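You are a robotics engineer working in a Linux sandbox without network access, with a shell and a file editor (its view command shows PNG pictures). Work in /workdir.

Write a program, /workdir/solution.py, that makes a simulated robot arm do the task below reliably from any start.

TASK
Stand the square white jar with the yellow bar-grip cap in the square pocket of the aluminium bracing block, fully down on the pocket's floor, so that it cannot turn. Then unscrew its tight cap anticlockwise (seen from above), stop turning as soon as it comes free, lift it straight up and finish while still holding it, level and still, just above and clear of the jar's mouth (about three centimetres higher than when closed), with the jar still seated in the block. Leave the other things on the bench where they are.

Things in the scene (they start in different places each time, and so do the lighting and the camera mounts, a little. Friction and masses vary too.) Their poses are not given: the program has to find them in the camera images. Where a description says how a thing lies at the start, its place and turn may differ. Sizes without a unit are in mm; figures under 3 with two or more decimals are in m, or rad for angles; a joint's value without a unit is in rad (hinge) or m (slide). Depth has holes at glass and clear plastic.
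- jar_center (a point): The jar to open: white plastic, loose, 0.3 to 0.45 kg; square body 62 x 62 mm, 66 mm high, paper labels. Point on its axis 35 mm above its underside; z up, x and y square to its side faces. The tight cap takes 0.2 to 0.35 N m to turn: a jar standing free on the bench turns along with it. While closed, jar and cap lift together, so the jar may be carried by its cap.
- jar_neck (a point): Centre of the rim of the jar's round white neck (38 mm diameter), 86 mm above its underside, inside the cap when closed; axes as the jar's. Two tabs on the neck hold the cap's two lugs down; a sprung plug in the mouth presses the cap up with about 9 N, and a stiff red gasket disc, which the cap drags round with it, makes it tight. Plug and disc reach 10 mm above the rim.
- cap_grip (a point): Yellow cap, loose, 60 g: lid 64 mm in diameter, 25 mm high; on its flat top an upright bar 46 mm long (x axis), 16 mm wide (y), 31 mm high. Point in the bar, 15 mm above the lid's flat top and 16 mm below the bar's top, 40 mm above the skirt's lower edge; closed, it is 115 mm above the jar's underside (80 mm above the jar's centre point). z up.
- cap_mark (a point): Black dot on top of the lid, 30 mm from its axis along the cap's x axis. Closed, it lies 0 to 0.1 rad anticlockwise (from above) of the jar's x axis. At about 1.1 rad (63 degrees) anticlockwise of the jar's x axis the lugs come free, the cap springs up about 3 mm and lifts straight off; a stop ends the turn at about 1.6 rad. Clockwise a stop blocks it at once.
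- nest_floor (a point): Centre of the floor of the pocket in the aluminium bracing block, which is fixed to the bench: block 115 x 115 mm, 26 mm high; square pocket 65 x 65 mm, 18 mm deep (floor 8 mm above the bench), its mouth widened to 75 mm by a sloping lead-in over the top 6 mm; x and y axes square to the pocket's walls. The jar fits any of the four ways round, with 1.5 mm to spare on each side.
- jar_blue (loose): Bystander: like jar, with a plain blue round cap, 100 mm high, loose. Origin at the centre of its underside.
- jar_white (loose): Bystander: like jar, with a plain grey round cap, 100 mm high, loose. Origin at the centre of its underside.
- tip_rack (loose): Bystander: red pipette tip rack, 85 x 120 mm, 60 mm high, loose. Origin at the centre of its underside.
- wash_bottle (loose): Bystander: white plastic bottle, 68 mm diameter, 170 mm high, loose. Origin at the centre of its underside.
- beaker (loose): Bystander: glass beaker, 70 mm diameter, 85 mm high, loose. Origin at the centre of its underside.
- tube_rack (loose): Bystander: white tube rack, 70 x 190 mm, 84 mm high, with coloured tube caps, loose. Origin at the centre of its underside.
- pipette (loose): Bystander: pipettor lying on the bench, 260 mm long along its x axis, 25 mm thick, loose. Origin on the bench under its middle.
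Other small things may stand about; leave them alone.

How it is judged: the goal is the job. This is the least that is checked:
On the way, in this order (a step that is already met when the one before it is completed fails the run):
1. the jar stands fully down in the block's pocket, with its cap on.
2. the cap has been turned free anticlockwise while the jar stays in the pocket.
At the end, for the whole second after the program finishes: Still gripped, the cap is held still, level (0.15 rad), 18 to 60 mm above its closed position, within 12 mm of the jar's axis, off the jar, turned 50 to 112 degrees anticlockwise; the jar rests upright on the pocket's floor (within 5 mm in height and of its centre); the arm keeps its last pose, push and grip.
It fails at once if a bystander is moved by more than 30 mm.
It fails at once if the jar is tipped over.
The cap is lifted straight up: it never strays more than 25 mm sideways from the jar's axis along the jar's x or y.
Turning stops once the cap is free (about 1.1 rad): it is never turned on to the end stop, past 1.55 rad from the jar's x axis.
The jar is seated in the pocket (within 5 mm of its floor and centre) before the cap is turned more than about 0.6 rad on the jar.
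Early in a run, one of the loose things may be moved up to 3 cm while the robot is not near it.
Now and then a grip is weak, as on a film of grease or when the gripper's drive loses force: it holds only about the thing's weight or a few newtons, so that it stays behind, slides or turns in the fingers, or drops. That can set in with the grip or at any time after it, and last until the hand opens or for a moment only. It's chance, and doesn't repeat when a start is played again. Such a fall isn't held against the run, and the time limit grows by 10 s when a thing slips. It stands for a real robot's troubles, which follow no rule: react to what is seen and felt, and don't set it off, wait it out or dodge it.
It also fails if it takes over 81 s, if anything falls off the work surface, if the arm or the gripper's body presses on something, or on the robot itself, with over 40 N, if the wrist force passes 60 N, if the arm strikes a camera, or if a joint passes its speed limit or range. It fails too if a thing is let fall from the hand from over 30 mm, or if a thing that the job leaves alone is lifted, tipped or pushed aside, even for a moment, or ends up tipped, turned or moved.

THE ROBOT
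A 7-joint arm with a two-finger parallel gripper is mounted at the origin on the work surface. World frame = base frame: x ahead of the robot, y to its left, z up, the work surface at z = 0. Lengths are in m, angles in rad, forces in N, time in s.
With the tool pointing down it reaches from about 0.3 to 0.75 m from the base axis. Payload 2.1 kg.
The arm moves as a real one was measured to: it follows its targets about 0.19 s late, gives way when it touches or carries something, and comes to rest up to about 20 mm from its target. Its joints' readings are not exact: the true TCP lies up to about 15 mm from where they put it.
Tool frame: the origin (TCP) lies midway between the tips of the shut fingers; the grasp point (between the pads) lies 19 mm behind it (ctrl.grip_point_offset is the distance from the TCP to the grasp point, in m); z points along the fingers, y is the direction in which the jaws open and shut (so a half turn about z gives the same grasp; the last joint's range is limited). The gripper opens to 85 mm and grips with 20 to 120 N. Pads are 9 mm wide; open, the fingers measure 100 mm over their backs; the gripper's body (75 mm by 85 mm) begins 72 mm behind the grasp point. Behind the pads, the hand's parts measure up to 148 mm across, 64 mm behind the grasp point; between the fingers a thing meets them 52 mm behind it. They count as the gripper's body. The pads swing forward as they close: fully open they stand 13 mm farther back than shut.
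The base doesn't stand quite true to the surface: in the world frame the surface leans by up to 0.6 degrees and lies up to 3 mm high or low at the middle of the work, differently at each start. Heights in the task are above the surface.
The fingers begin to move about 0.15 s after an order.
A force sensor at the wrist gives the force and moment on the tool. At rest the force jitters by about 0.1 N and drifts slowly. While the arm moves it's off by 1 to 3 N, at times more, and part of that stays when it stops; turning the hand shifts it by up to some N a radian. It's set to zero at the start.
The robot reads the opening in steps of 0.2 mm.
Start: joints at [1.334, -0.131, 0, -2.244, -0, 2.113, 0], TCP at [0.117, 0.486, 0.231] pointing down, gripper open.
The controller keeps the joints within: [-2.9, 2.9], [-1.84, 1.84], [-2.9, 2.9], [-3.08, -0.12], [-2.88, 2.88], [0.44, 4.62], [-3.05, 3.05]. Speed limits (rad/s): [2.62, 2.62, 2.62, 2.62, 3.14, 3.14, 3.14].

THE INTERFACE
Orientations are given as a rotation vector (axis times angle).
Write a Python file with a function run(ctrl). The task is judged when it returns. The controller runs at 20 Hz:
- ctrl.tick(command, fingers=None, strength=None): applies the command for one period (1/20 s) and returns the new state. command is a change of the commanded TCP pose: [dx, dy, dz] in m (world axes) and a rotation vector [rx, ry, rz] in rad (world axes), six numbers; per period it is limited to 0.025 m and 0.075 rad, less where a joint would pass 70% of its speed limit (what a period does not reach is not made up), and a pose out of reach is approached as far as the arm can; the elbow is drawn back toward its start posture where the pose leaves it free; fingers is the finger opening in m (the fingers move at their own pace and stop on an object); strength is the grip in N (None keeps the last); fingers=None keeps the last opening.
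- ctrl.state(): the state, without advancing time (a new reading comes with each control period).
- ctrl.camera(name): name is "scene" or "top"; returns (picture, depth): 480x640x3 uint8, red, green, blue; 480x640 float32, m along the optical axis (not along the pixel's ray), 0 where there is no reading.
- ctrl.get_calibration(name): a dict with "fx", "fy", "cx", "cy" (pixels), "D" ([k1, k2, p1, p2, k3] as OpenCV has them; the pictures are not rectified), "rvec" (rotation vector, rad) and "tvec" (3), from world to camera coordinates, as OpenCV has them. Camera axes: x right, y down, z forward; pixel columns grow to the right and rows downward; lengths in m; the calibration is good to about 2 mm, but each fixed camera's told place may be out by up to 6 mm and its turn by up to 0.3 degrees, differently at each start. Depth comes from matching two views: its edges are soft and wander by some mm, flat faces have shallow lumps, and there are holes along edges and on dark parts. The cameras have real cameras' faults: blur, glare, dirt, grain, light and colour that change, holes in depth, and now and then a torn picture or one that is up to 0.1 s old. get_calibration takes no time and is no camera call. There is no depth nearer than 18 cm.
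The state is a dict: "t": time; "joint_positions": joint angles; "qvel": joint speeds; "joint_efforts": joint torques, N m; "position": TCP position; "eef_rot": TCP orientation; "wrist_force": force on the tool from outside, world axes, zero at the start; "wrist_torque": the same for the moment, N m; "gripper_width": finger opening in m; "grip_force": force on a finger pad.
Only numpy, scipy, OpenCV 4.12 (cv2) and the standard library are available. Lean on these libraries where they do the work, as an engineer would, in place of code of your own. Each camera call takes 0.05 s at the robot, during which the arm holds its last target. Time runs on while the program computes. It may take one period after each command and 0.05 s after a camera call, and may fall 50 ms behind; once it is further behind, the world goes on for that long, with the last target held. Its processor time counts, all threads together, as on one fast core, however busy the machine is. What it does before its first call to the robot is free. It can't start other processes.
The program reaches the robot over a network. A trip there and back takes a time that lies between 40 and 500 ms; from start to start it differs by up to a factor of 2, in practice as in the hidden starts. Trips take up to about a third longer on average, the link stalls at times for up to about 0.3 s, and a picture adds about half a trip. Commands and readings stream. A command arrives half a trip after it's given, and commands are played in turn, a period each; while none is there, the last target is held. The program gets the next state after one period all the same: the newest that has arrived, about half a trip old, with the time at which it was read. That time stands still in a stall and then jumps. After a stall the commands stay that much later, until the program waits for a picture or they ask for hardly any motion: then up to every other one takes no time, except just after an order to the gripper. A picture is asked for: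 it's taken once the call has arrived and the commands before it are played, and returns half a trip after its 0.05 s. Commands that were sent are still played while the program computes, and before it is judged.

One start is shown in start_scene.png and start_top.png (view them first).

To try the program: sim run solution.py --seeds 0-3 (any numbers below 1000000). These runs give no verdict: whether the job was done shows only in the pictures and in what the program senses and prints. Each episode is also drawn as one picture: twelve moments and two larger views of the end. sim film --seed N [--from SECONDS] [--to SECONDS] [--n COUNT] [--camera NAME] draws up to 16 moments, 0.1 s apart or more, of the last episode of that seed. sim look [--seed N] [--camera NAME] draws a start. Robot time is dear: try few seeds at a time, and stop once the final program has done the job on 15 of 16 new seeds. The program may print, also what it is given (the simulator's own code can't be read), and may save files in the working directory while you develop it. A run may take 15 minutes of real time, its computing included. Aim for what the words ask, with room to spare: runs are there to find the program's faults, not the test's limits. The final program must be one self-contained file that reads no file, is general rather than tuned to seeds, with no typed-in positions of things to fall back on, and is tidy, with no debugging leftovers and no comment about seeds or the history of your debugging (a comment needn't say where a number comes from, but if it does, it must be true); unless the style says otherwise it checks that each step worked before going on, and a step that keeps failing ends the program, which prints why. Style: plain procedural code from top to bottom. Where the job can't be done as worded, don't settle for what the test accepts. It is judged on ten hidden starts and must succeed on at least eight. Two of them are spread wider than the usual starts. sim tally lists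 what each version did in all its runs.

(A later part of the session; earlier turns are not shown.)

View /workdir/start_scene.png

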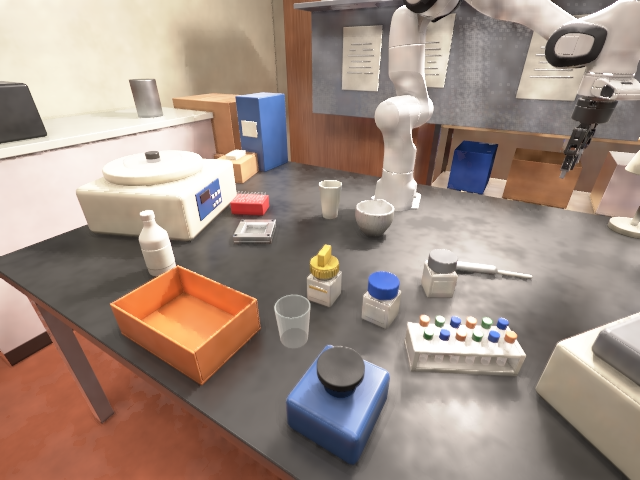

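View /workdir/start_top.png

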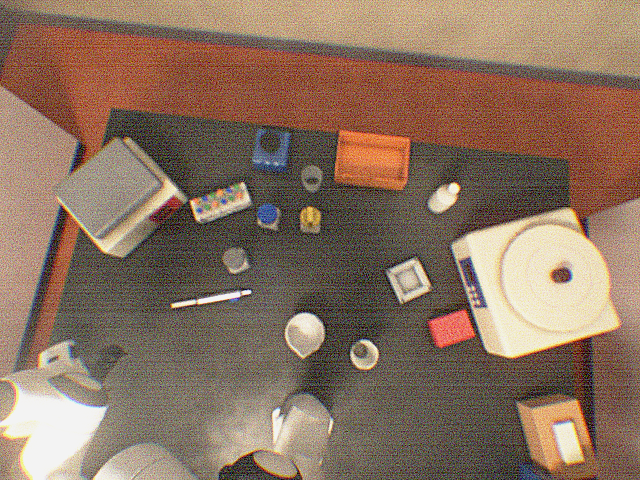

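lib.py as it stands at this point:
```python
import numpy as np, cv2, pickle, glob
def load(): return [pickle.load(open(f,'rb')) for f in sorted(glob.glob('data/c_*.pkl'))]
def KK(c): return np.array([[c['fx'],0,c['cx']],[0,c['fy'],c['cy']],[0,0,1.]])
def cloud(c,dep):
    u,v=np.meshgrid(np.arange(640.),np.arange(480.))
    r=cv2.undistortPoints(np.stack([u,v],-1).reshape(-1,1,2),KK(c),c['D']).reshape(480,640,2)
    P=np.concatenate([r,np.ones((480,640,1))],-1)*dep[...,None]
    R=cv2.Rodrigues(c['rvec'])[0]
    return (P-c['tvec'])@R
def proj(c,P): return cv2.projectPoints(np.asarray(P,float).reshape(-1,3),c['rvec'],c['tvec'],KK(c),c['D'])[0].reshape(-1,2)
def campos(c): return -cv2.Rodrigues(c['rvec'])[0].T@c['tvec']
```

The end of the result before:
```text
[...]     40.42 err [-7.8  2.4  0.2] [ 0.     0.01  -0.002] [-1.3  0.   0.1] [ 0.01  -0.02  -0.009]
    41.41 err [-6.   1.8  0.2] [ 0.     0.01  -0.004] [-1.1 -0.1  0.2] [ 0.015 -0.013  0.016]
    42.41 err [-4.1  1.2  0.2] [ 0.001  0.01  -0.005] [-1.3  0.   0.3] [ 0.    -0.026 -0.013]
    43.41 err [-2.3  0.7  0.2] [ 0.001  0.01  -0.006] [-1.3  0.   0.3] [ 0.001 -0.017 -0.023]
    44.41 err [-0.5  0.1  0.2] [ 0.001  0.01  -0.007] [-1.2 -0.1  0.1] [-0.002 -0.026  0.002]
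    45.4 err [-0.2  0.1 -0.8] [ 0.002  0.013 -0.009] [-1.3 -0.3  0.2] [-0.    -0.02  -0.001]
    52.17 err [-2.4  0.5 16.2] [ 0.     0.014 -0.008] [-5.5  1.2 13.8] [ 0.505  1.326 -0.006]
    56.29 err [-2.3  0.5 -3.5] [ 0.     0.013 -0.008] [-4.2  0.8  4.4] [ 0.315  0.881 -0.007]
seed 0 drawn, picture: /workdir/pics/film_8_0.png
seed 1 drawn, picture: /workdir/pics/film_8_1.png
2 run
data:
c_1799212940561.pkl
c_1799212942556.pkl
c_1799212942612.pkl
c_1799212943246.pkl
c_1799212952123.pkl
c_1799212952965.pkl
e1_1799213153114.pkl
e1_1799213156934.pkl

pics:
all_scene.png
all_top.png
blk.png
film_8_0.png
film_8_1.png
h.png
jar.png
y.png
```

```bash
cd /workdir; cat > v4.py <<'E'
from lib import *
from scipy.spatial.transform import Rotation
rows=[]
for f in sorted(glob.glob('data/e1*')):
    d=pickle.load(open(f,'rb'));c=d['cal']['scene'];r1=[];r2=[]
    for s,sc,top in d['shots'][1:]:
        u,v=proj(c,s['position'])[0].astype(int)
        im=sc[0][0][...,::-1].copy();dep=sc[0][1]
        z=(cv2.Rodrigues(c['rvec'])[0]@s['position']+c['tvec'])[2]
        h=cv2.applyColorMap(np.clip((dep-z+.12)/.2*255,0,255).astype('u1'),cv2.COLORMAP_TURBO);h[dep==0]=0
        im[v,u]=(0,0,255)
        for r,a in((r1,im),(r2,h)): r.append(cv2.resize(a[v-110:v+40,u-50:u+57],None,fx=3,fy=3,interpolation=cv2.INTER_CUBIC))
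    rows+=[np.hstack(r1),np.hstack(r2)]
cv2.imwrite('pics/g.png',np.vstack(rows))
L=d['L']
np.set_printoptions(suppress=True,linewidth=200)
for p,r,s in L[:90:3]+L[-170::4]: print(round(s['t'],2),(p*1e3).round(1),(s['position']*1e3).round(1),s['wrist_force'].round(1),s['wrist_torque'].round(2))
E
python3 v4.py
```

View /workdir/pics/g.png

View /workdir/pics/film_8_0.png

```text
3.73 [117.7 485.5 229.7] [117.3 485.9 229.7] [-0.2 -0.   0.1] [0.   0.01 0.  ]
3.87 [124.8 479.8 229.7] [117.3 485.9 229.7] [-0.   0.1 -0.1] [-0.    0.   -0.01]
4.03 [140.  467.3 229.7] [117.3 485.9 229.7] [-0.3 -0.1  0.1] [ 0. -0. -0.]
4.17 [163.  448.5 229.7] [117.3 485.9 229.7] [-0.2  0.  -0.1] [ 0.    0.01 -0.01]
4.33 [192.8 424.2 229.7] [119.2 485.  229.3] [-0.6  0.3  0.2] [0.03 0.05 0.01]
4.47 [228.4 395.  229.7] [128.1 480.4 227. ] [-0.3  0.6 -0.2] [0.03 0.02 0.  ]
4.62 [268.6 362.2 229.8] [145.3 469.7 224.7] [-0.3  0.8  0.2] [0.05 0.04 0.01]
4.77 [311.8 326.8 229.8] [171.9 451.  224.2] [-0.2  0.2 -0. ] [0.06 0.03 0.  ]
4.92 [356.7 290.1 229.8] [208.5 423.  225.3] [-0.9  0.6 -0.7] [ 0.06  0.01 -0.01]
5.08 [401.6 253.4 229.9] [247.8 390.6 226.5] [-1.3  0.7 -0. ] [0.04 0.   0.  ]
5.2 [444.9 218.  229.9] [282.6 360.6 227.3] [-1.   0.3  0.3] [ 0.04 -0.    0.02]
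5.37 [485.  185.2 229.9] [329.4 317.3 227.4] [-0.5 -0.2 -0.4] [ 0.06 -0.07 -0.  ]
5.53 [520.6 156.1 229.9] [369.4 273.4 227.3] [ 0.1 -0.5  0.7] [-0.01 -0.01  0.  ]
5.68 [550.4 131.7 230. ] [410.8 232.6 230.6] [-0.4 -0.3 -0.9] [-0.04 -0.04 -0.  ]
5.83 [573.4 113.  230. ] [446.8 200.1 232.4] [-1.4 -0.1 -0.1] [-0.04 -0.01  0.  ]
5.97 [588.6 100.5 230. ] [480.7 172.8 232.6] [-2.3 -0.5 -0.6] [-0.   -0.01 -0.  ]
6.1 [595.7  94.7 230. ] [512.2 149.4 231.8] [-1.   0.1  0.3] [-0.02 -0.01 -0.  ]
6.28 [596.2  94.3 230. ] [550.6 121.9 229.8] [-0.4 -0.5 -0. ] [-0.02 -0.02 -0.  ]
6.39 [596.2  94.3 230. ] [568.1 109.  228.3] [-1.   0.3 -0.1] [-0.02 -0.03  0.  ]
6.56 [596.2  94.3 230. ] [586.3  94.8 226.6] [-0.7 -0.1  0.2] [-0.02 -0.03  0.  ]
6.72 [596.2  94.3 230. ] [594.3  90.3 225.7] [-1.2 -0.9  0.2] [-0.01 -0.02  0.  ]
6.88 [596.2  94.3 230. ] [595.9  92.1 225.5] [-0.9  0.2 -0.1] [0.02 0.01 0.01]
7.03 [596.2  94.3 230. ] [596.1  93.8 225.7] [-1.2  0.1  0.2] [ 0.04  0.02 -0.01]
7.17 [596.2  94.3 230. ] [596.3  94.3 225.6] [-1.1 -0.1 -0. ] [0.02 0.02 0.  ]
7.33 [596.2  94.3 230. ] [596.4  94.7 225.3] [-1.1 -0.3  0. ] [0.01 0.02 0.01]
7.47 [596.2  94.3 230. ] [596.5  95.2 225.1] [-1.2 -0.1  0.3] [ 0.    0.03 -0.  ]
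7.62 [596.2  94.3 230. ] [596.6  95.7 224.9] [-1.2  0.  -0. ] [ 0.01  0.01 -0.  ]
7.76 [596.2  94.3 228.5] [596.7  96.2 224.8] [-1.1 -0.5  0.2] [-0.    0.02 -0.01]
7.93 [596.2  94.3 221.2] [596.7  96.8 224.6] [-1.  -0.2  0.3] [0.01 0.03 0.  ]
8.08 [596.2  94.3 209.3] [596.8  97.2 224.5] [-1.1 -0.2  0.3] [-0.  0. -0.]
46.23 [ 478.  -168.    49.8] [ 476.3 -167.3   57.9] [-1.2  0.   0.3] [ 0.01 -0.03 -0.02]
46.45 [ 478.  -168.    47.4] [ 475.9 -167.2   55.9] [-1.6 -0.2  0.4] [-0.01 -0.02 -0.  ]
46.67 [ 478. -168.   45.] [ 475.9 -167.2   53. ] [-1.3 -0.  -0.1] [ 0.01 -0.02 -0.  ]
46.86 [ 478.  -168.    42.6] [ 475.9 -167.3   50.6] [-1.   0.   0.1] [ 0.01 -0.03  0.  ]
47.07 [ 478.  -168.    40.2] [ 475.9 -167.3   48.1] [-1.3 -0.1  0.2] [ 0.   -0.02  0.  ]
47.23 [ 478.  -168.    37.8] [ 476.  -167.3   46.1] [-1.1 -0.2  0.4] [-0.   -0.03  0.01]
47.43 [ 478.  -168.    35.4] [ 476.  -167.3   43.7] [-1.1 -0.4  0.5] [ 0.01 -0.03 -0.  ]
47.67 [ 478. -168.   33.] [ 476.  -167.3   40.9] [-1.1 -0.3  0.5] [ 0.   -0.02 -0.01]
47.85 [ 478.  -168.    30.6] [ 476.  -167.4   38.7] [-0.9 -0.1  0.5] [ 0.01 -0.03  0.01]
48.05 [ 478.  -168.    28.2] [ 476.  -167.4   36.3] [-0.7 -0.4  0.6] [ 0.01 -0.04 -0.01]
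48.24 [ 478.  -168.    25.8] [ 476.  -167.4   34. ] [-1.  -0.3  0.3] [ 0.   -0.04  0.01]
48.46 [ 478.  -168.    23.4] [ 476.  -167.4   31.4] [-1.1 -0.2  0.4] [ 0.   -0.03 -0.  ]
48.65 [ 478. -168.   21.] [ 476.  -167.5   29.1] [-1.3 -0.3  0.1] [ 0.   -0.03  0.01]
48.86 [ 478.  -168.    18.6] [ 475.9 -167.5   26.6] [-1.  -0.1  0.2] [-0.01 -0.03 -0.  ]
49.05 [ 478.  -168.    16.2] [ 475.9 -167.5   24.2] [-0.9 -0.2  0.6] [ 0.   -0.04 -0.01]
49.27 [ 478.  -168.    13.8] [ 475.8 -167.5   21.7] [-1.  -0.1  0.4] [ 0.01 -0.04 -0.01]
49.44 [ 478.  -168.    11.4] [ 475.8 -167.5   19.6] [-1.  -0.2  0.1] [-0.   -0.04 -0.01]
49.62 [ 478. -168.    9.] [ 475.7 -167.5   17.5] [-1.3 -0.2  0.2] [ 0.   -0.04 -0.  ]
49.84 [ 478.  -168.     6.6] [ 475.6 -167.5   14.8] [-0.8 -0.3  0.4] [ 0.01 -0.04 -0.02]
50.04 [ 478.  -168.     4.2] [ 475.6 -167.5   14. ] [-3.2  0.6  6. ] [0.26 0.59 0.  ]
50.23 [ 478.  -168.     1.8] [ 475.6 -167.5   14. ] [-3.2  0.3  5.8] [ 0.23  0.59 -0.  ]
50.47 [ 478.  -168.    -0.6] [ 475.6 -167.5   14. ] [-3.3  0.4  7.2] [ 0.25  0.66 -0.01]
50.67 [ 478.  -168.    -2.4] [ 475.6 -167.5   13.9] [-4.   0.6  9.4] [ 0.33  0.9  -0.01]
50.85 [ 478.  -168.    -2.4] [ 475.6 -167.5   13.9] [-4.5  1.  11.5] [ 0.4   1.08 -0.01]
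51.06 [ 478.  -168.    -2.4] [ 475.6 -167.5   13.8] [-5.3  1.3 13.7] [ 0.48  1.33 -0.01]
51.24 [ 478.  -168.    -2.4] [ 475.6 -167.5   13.8] [-5.4  1.1 13.8] [ 0.5   1.34 -0.  ]
51.45 [ 478.  -168.    -2.4] [ 475.6 -167.5   13.8] [-5.2  1.1 13.9] [ 0.48  1.35 -0.01]
51.67 [ 478.  -168.    -2.4] [ 475.6 -167.5   13.8] [-5.6  1.4 13.8] [ 0.5   1.33 -0.02]
51.86 [ 478.  -168.    -2.4] [ 475.6 -167.5   13.8] [-5.4  1.3 13.8] [0.49 1.34 0.  ]
52.06 [ 478.  -168.    -2.4] [ 475.6 -167.5   13.8] [-5.4  1.3 13.6] [ 0.49  1.32 -0.01]
53.84 [ 478.  -168.    -2.3] [ 475.6 -167.5   13.8] [-5.4  1.1 13.9] [ 0.51  1.33 -0.01]
54.08 [ 478.  -168.     0.5] [ 475.6 -167.5   13.8] [-5.3  1.1 13.7] [0.5  1.33 0.  ]
54.3 [ 478. -168.    6.] [ 475.6 -167.5   13.8] [-5.4  1.1 13.9] [ 0.5   1.34 -0.01]
54.49 [ 478.  -168.    12.1] [ 475.6 -167.5   13.8] [-5.5  1.1 13.7] [ 0.48  1.33 -0.02]
54.69 [ 478.  -168.    16.5] [ 475.6 -167.5   13.9] [-5.1  1.2 12.4] [ 0.46  1.25 -0.01]
54.9 [ 478.  -168.    17.6] [ 475.7 -167.5   13.9] [-4.6  1.   8.3] [ 0.37  1.05 -0.01]
55.08 [ 478.  -168.    17.6] [ 475.7 -167.5   14. ] [-4.2  0.8  5.7] [ 0.34  0.91 -0.01]
55.29 [ 478.  -168.    17.6] [ 475.7 -167.5   14.1] [-4.1  0.9  4.5] [ 0.3   0.87 -0.01]
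55.49 [ 478.  -168.    17.6] [ 475.8 -167.6   14.1] [-4.2  0.8  4.4] [ 0.31  0.87 -0.01]
55.67 [ 478.  -168.    17.6] [ 475.7 -167.5   14.1] [-4.1  0.7  4.5] [ 0.3   0.87 -0.01]
55.87 [ 478.  -168.    17.6] [ 475.7 -167.6   14.1] [-4.   0.8  4.3] [ 0.31  0.87 -0.01]
56.09 [ 478.  -168.    17.6] [ 475.7 -167.5   14.1] [-4.   0.8  4.5] [ 0.3   0.88 -0.01]
56.24 [ 478.  -168.    17.6] [ 475.8 -167.5   14.1] [-4.1  0.7  4.4] [ 0.29  0.87 -0.01]
```

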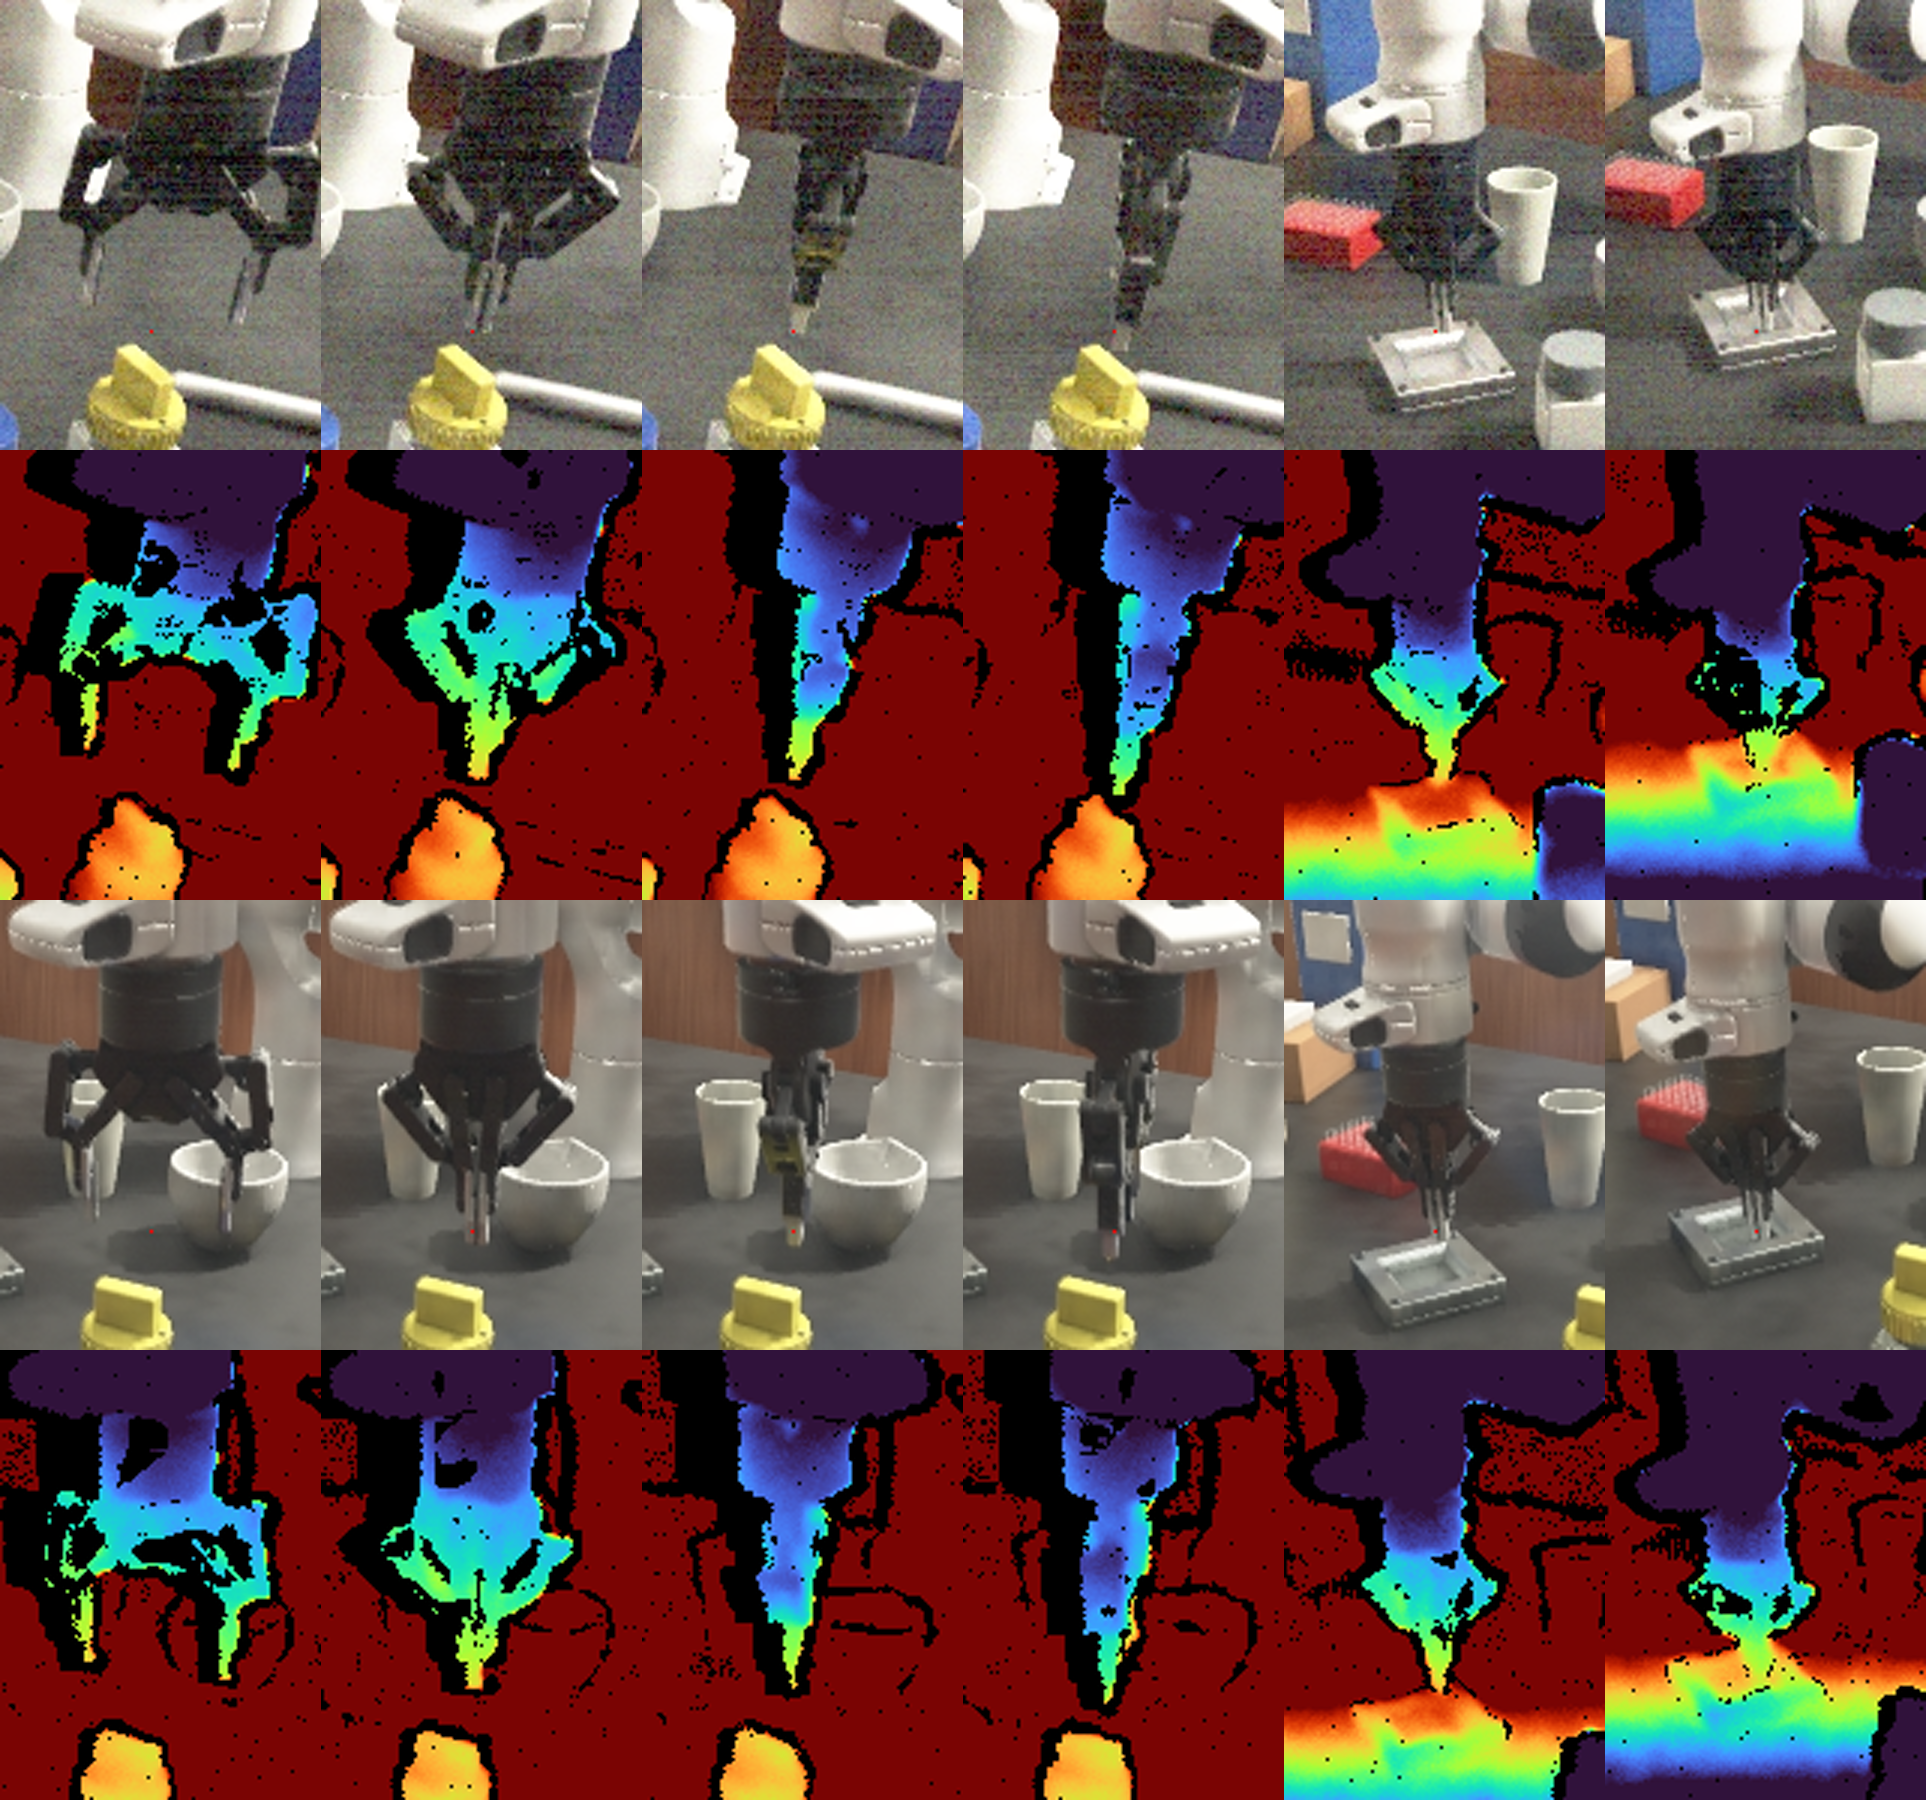

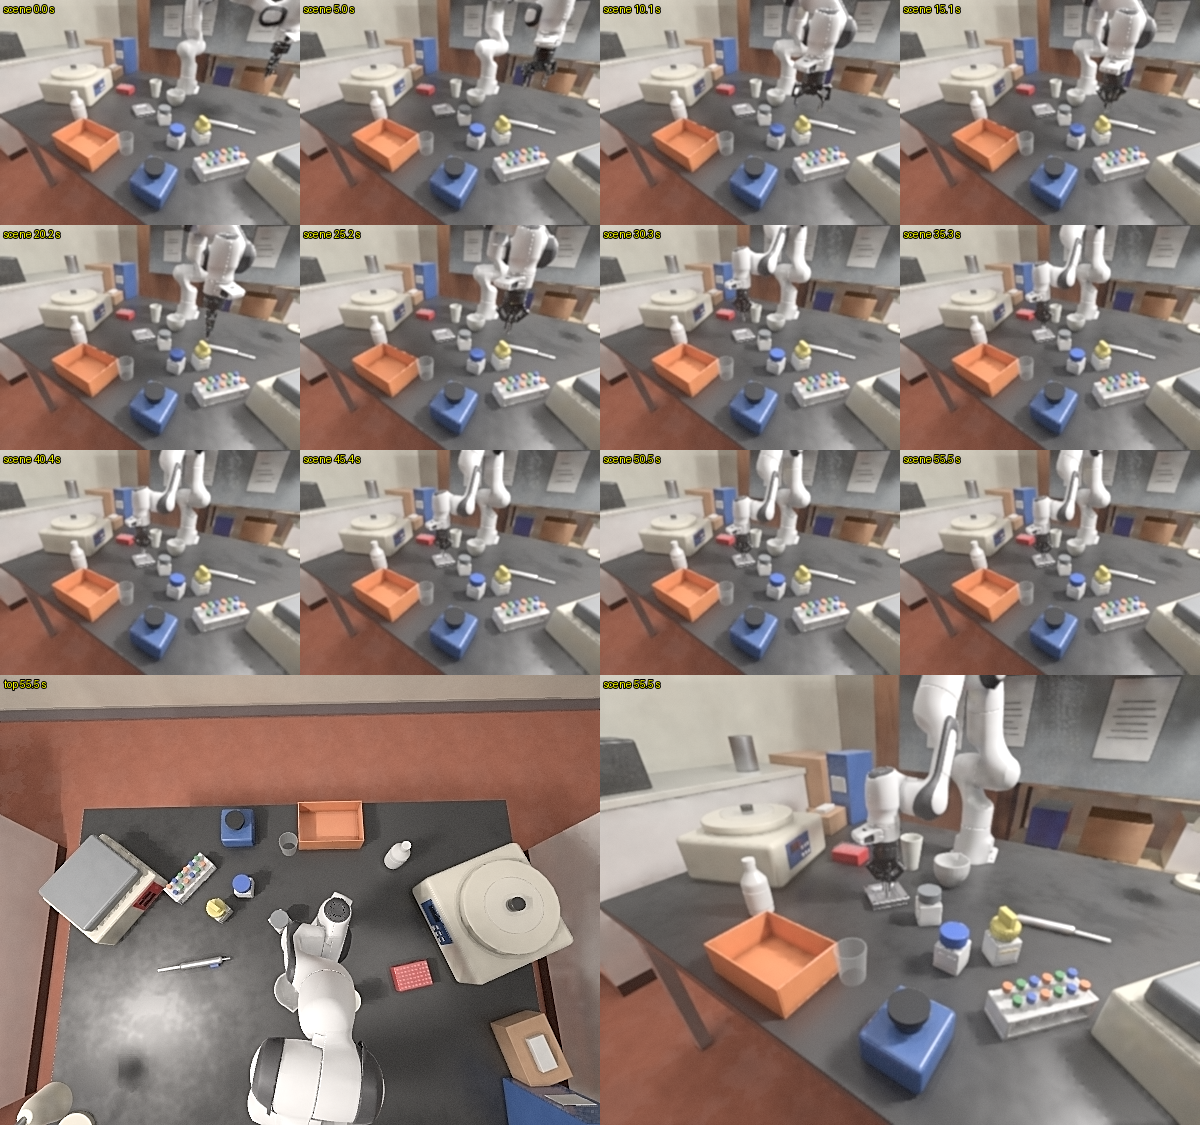

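```bash
cd /workdir; cat > v5.py <<'E'
from lib import *
from scipy.spatial.transform import Rotation
from scipy import optimize
rows=[]
for f in sorted(glob.glob('data/e1*')):
    d=pickle.load(open(f,'rb'));c=d['cal']['scene'];r1=[];r2=[]
    for s,sc,top in d['shots'][1:]:
        P=cloud(c,sc[0][1])[sc[0][1]>0]-s['position']
        R=Rotation.from_rotvec(s['eef_rot']).as_matrix()
        T=P@R; T=T[(np.hypot(T[:,0],T[:,1])<.09)&(T[:,2]<.03)&(T[:,2]>-.3)]
        e=(campos(c)-s['position'])@R;e[2]=0;e/=np.linalg.norm(e);l=np.cross(e,[0,0,1])
        im=np.zeros((450,320,3),'u1')
        for p in T[abs(T@l)<.015]: cv2.circle(im,(int(100+p@e*1500),int(410+p[2]*1500)),1,(255,255,255))
        for z in np.arange(0,.3,.02): cv2.line(im,(95,int(410-z*1500)),(105,int(410-z*1500)),(0,0,255))
        r1.append(im);im=np.zeros((320,320,3),'u1')
        Q=T[(T[:,2]<-.125)&(T[:,2]>-.16)&(np.hypot(T[:,0],T[:,1])<.06)]
        for p in Q: cv2.circle(im,(int(160+p@l*2500),int(160+p@e*2500)),1,(255,255,255))
        r=optimize.least_squares(lambda x:np.hypot(*(Q[:,:2]-x).T)-.0375,[0,0],loss='cauchy',f_scale=.002)
        cv2.circle(im,(int(160+r.x@l[:2]*2500),int(160+r.x@e[:2]*2500)),94,(0,255,0))
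        print(len(Q),(R[:2,:2]@r.x*1e3).round(1),np.median(abs(r.fun)))
        r2.append(im)
    rows+=[np.hstack(r1),np.hstack(r2)]
cv2.imwrite('pics/g.png',np.vstack(rows))
E
python3 v5.py
```

View /workdir/pics/g.png

```text
510 [-7.3 -0.2] 0.0033200926685958386
622 [-7.4 -1.3] 0.002088512164508366
517 [-6.2 -1.5] 0.0012489412584752863
512 [-6.3 -1.7] 0.0013209473080557158
261 [-8.9 -3.1] 0.003090527104055517
155 [-9.3 -5.2] 0.003287467885462275
610 [ 0.1 -2.1] 0.001983997808344868
514 [-0.1 -1.3] 0.0021613642955957066
543 [ 0.4 -1.9] 0.0009924266444611765
509 [ 1.1 -2.3] 0.000893670917708228
257 [ 1.3 -3.4] 0.0018916299877971832
274 [ 1.1 -1.3] 0.0019301509036581017
```

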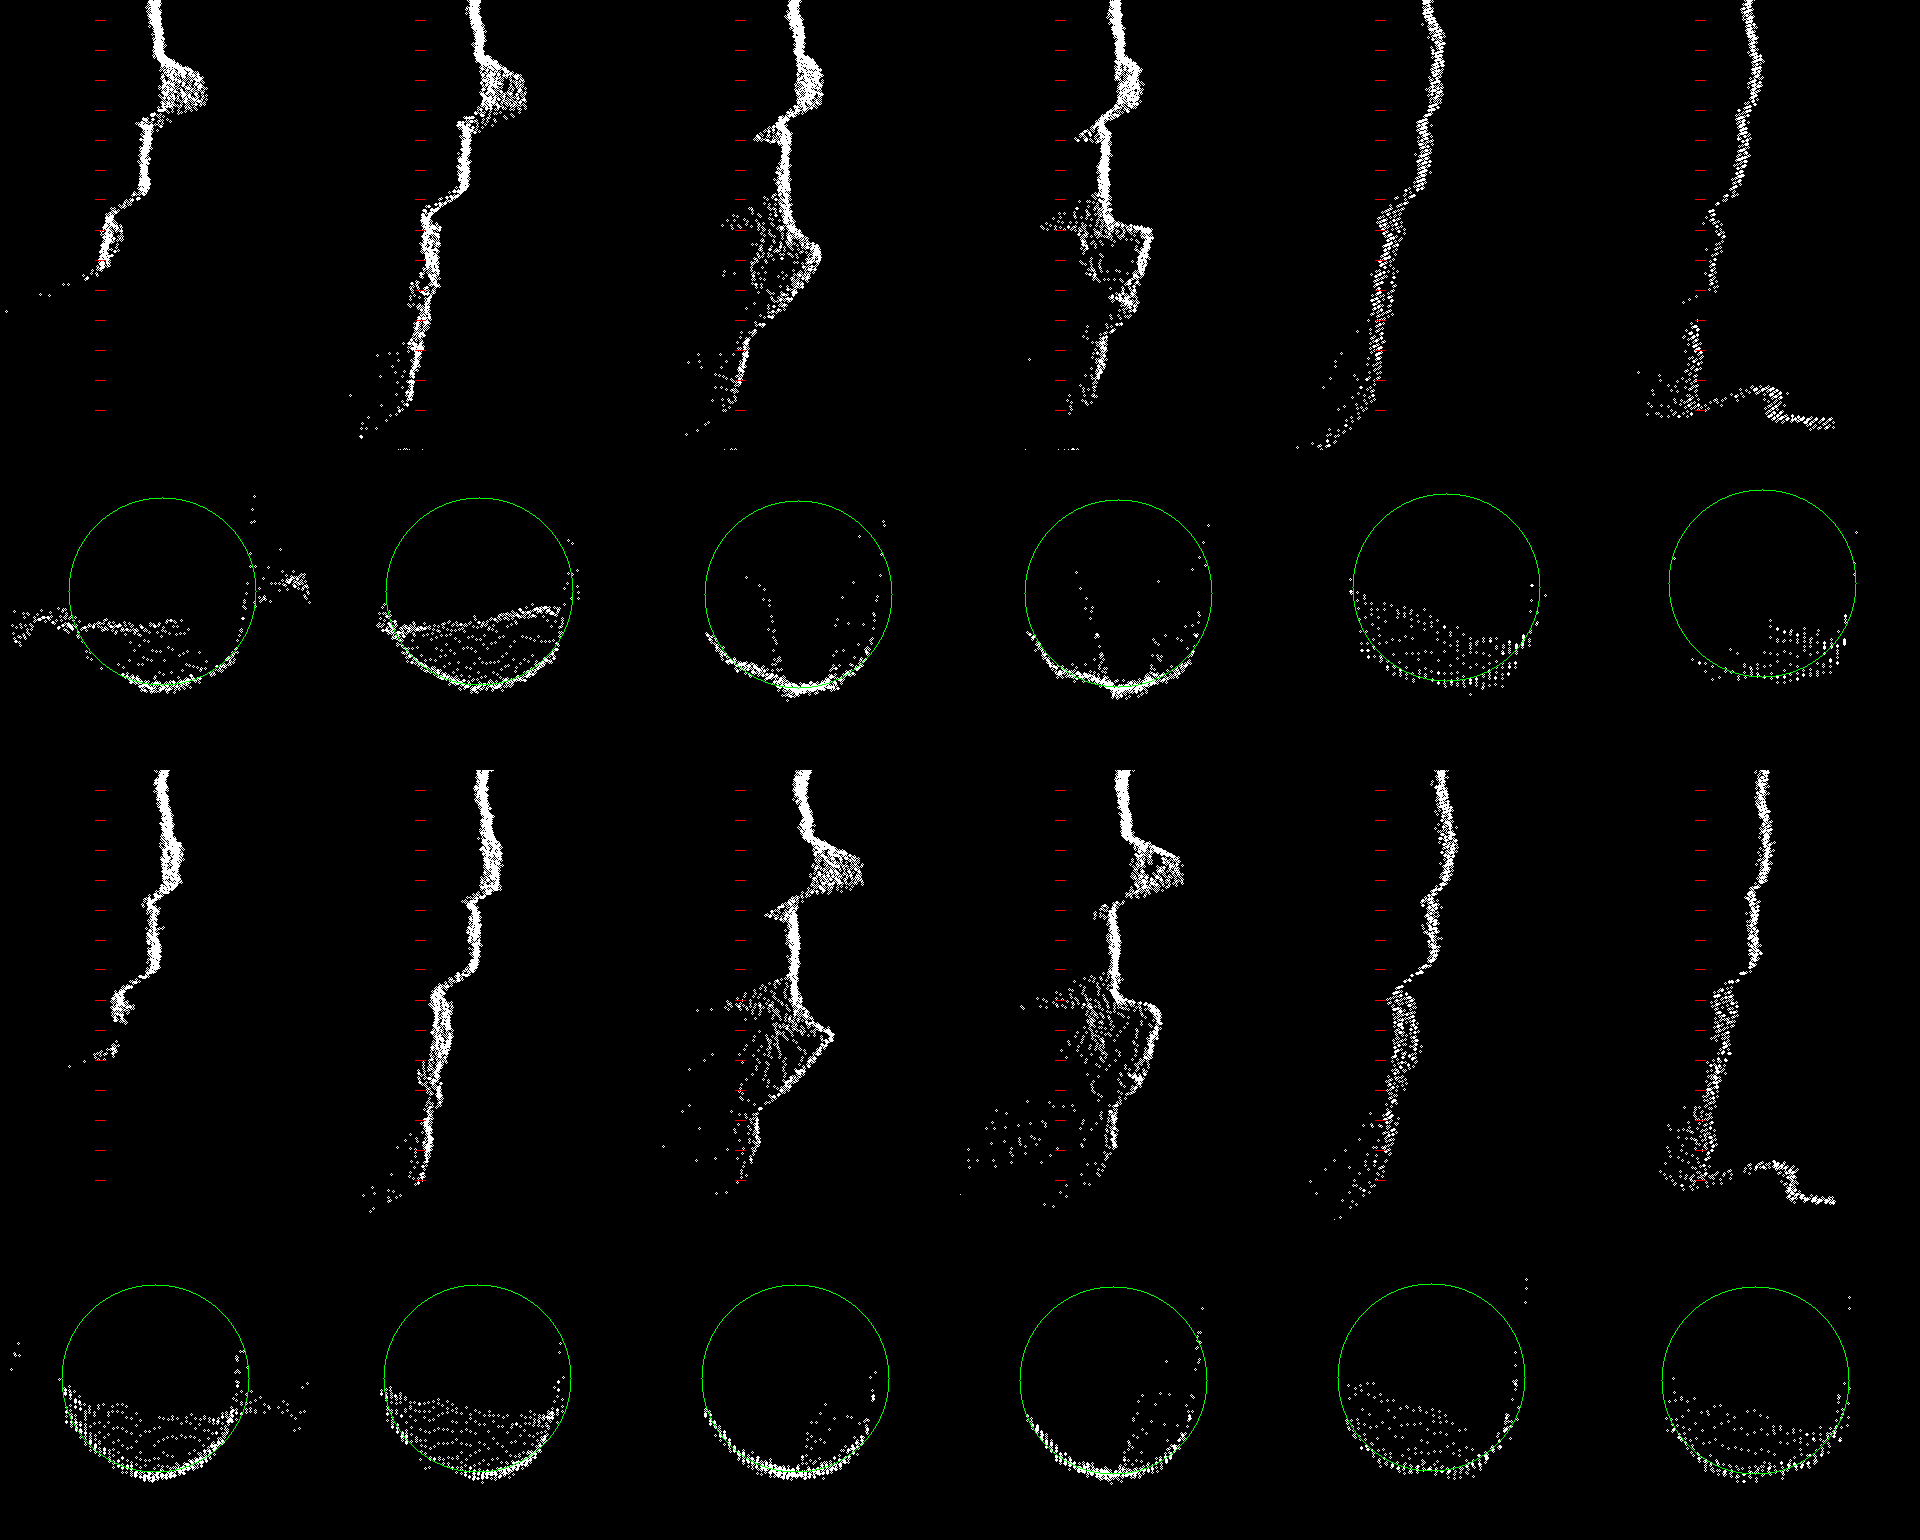

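```bash
cd /workdir; cat > v6.py <<'E'
from lib import *
from scipy.spatial.transform import Rotation
from scipy import optimize
rows=[];Z=7
for f in sorted(glob.glob('data/e1*')):
    d=pickle.load(open(f,'rb'));c=d['cal']['scene'];r1=[]
    for s,sc,top in d['shots'][1:]:
        P=cloud(c,sc[0][1])[sc[0][1]>0]-s['position']
        R=Rotation.from_rotvec(s['eef_rot']).as_matrix()
        T=P@R
        Q=T[(T[:,2]<-.15)&(T[:,2]>-.18)&(np.hypot(T[:,0],T[:,1])<.06)]
        r=optimize.least_squares(lambda x:np.hypot(*(Q[:,:2]-x).T)-.0375,[0,0],loss='cauchy',f_scale=.002)
        off=R[:,:2]@r.x;print((off*1e3).round(1),s['gripper_width'],s['joint_positions'].round(2))
        u,v=proj(c,s['position'])[0].astype(int)
        if len(r1) in(0,3,5): r1.append(None);continue
        im=(np.mean([x[0] for x in sc],0)/255)**.6*255
        im=cv2.resize(im[v-110:v+15,u-38:u+52,::-1].astype('u1'),None,fx=Z,fy=Z,interpolation=cv2.INTER_CUBIC)
        a=np.linspace(0,6.28,40)
        M=np.r_[np.c_[.0375*np.cos(a),.0375*np.sin(a),a*0-.15],np.c_[a*0,a*0,-a/6.28*.15]]
        for p in proj(c,M@R.T+s['position']+off): cv2.circle(im,tuple(((p-[u-38,v-110]+.5)*Z).astype(int)),1,(0,0,255),-1)
        r1.append(im)
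    rows+=[np.hstack([x for x in r1 if x is not None])]
cv2.imwrite('pics/g.png',np.vstack(rows))
E
python3 v6.py
```

View /workdir/pics/g.png

```text
[-5.7 -1.9  0.1] 0.085383 [ 0.56  0.27 -0.09 -1.91  0.04  2.16  0.13]
[-6.3 -1.3  0.1] 0.0 [ 0.53  0.27 -0.06 -1.91  0.03  2.16  0.14]
[-5.9 -2.3  0.1] 0.0 [ 0.4   0.27  0.08 -1.91 -0.01  2.16 -1.37]
[-5.6 -2.2  0.1] 0.049941 [ 0.43  0.27  0.05 -1.91 -0.01  2.16 -1.37]
[-7.6 -1.   0.1] 0.0 [-0.13  0.11 -0.09 -2.46  0.    2.56 -0.51]
[-6.8 -2.2  0.1] -0.0 [-0.2   0.23 -0.02 -2.46  0.    2.67 -0.51]
[ 2.4 -3.8 -0.1] 0.085383 [ 0.27  0.24 -0.12 -1.94  0.05  2.16 -0.18]
[ 2.  -2.9 -0.1] 0.0 [ 0.22  0.24 -0.07 -1.94  0.03  2.17 -0.18]
[ 0.9 -3.1 -0. ] 0.0 [ 0.09  0.24  0.07 -1.94 -0.    2.17 -1.69]
[ 1.2 -2.9 -0. ] 0.049941 [ 0.12  0.24  0.04 -1.94 -0.    2.17 -1.7 ]
[ 1.9 -3.9 -0. ] 0.0 [-0.27  0.17 -0.06 -2.37  0.    2.53 -0.63]
[ 1.1 -1.1 -0. ] -0.0 [-0.32  0.28 -0.02 -2.37  0.    2.64 -0.63]
```

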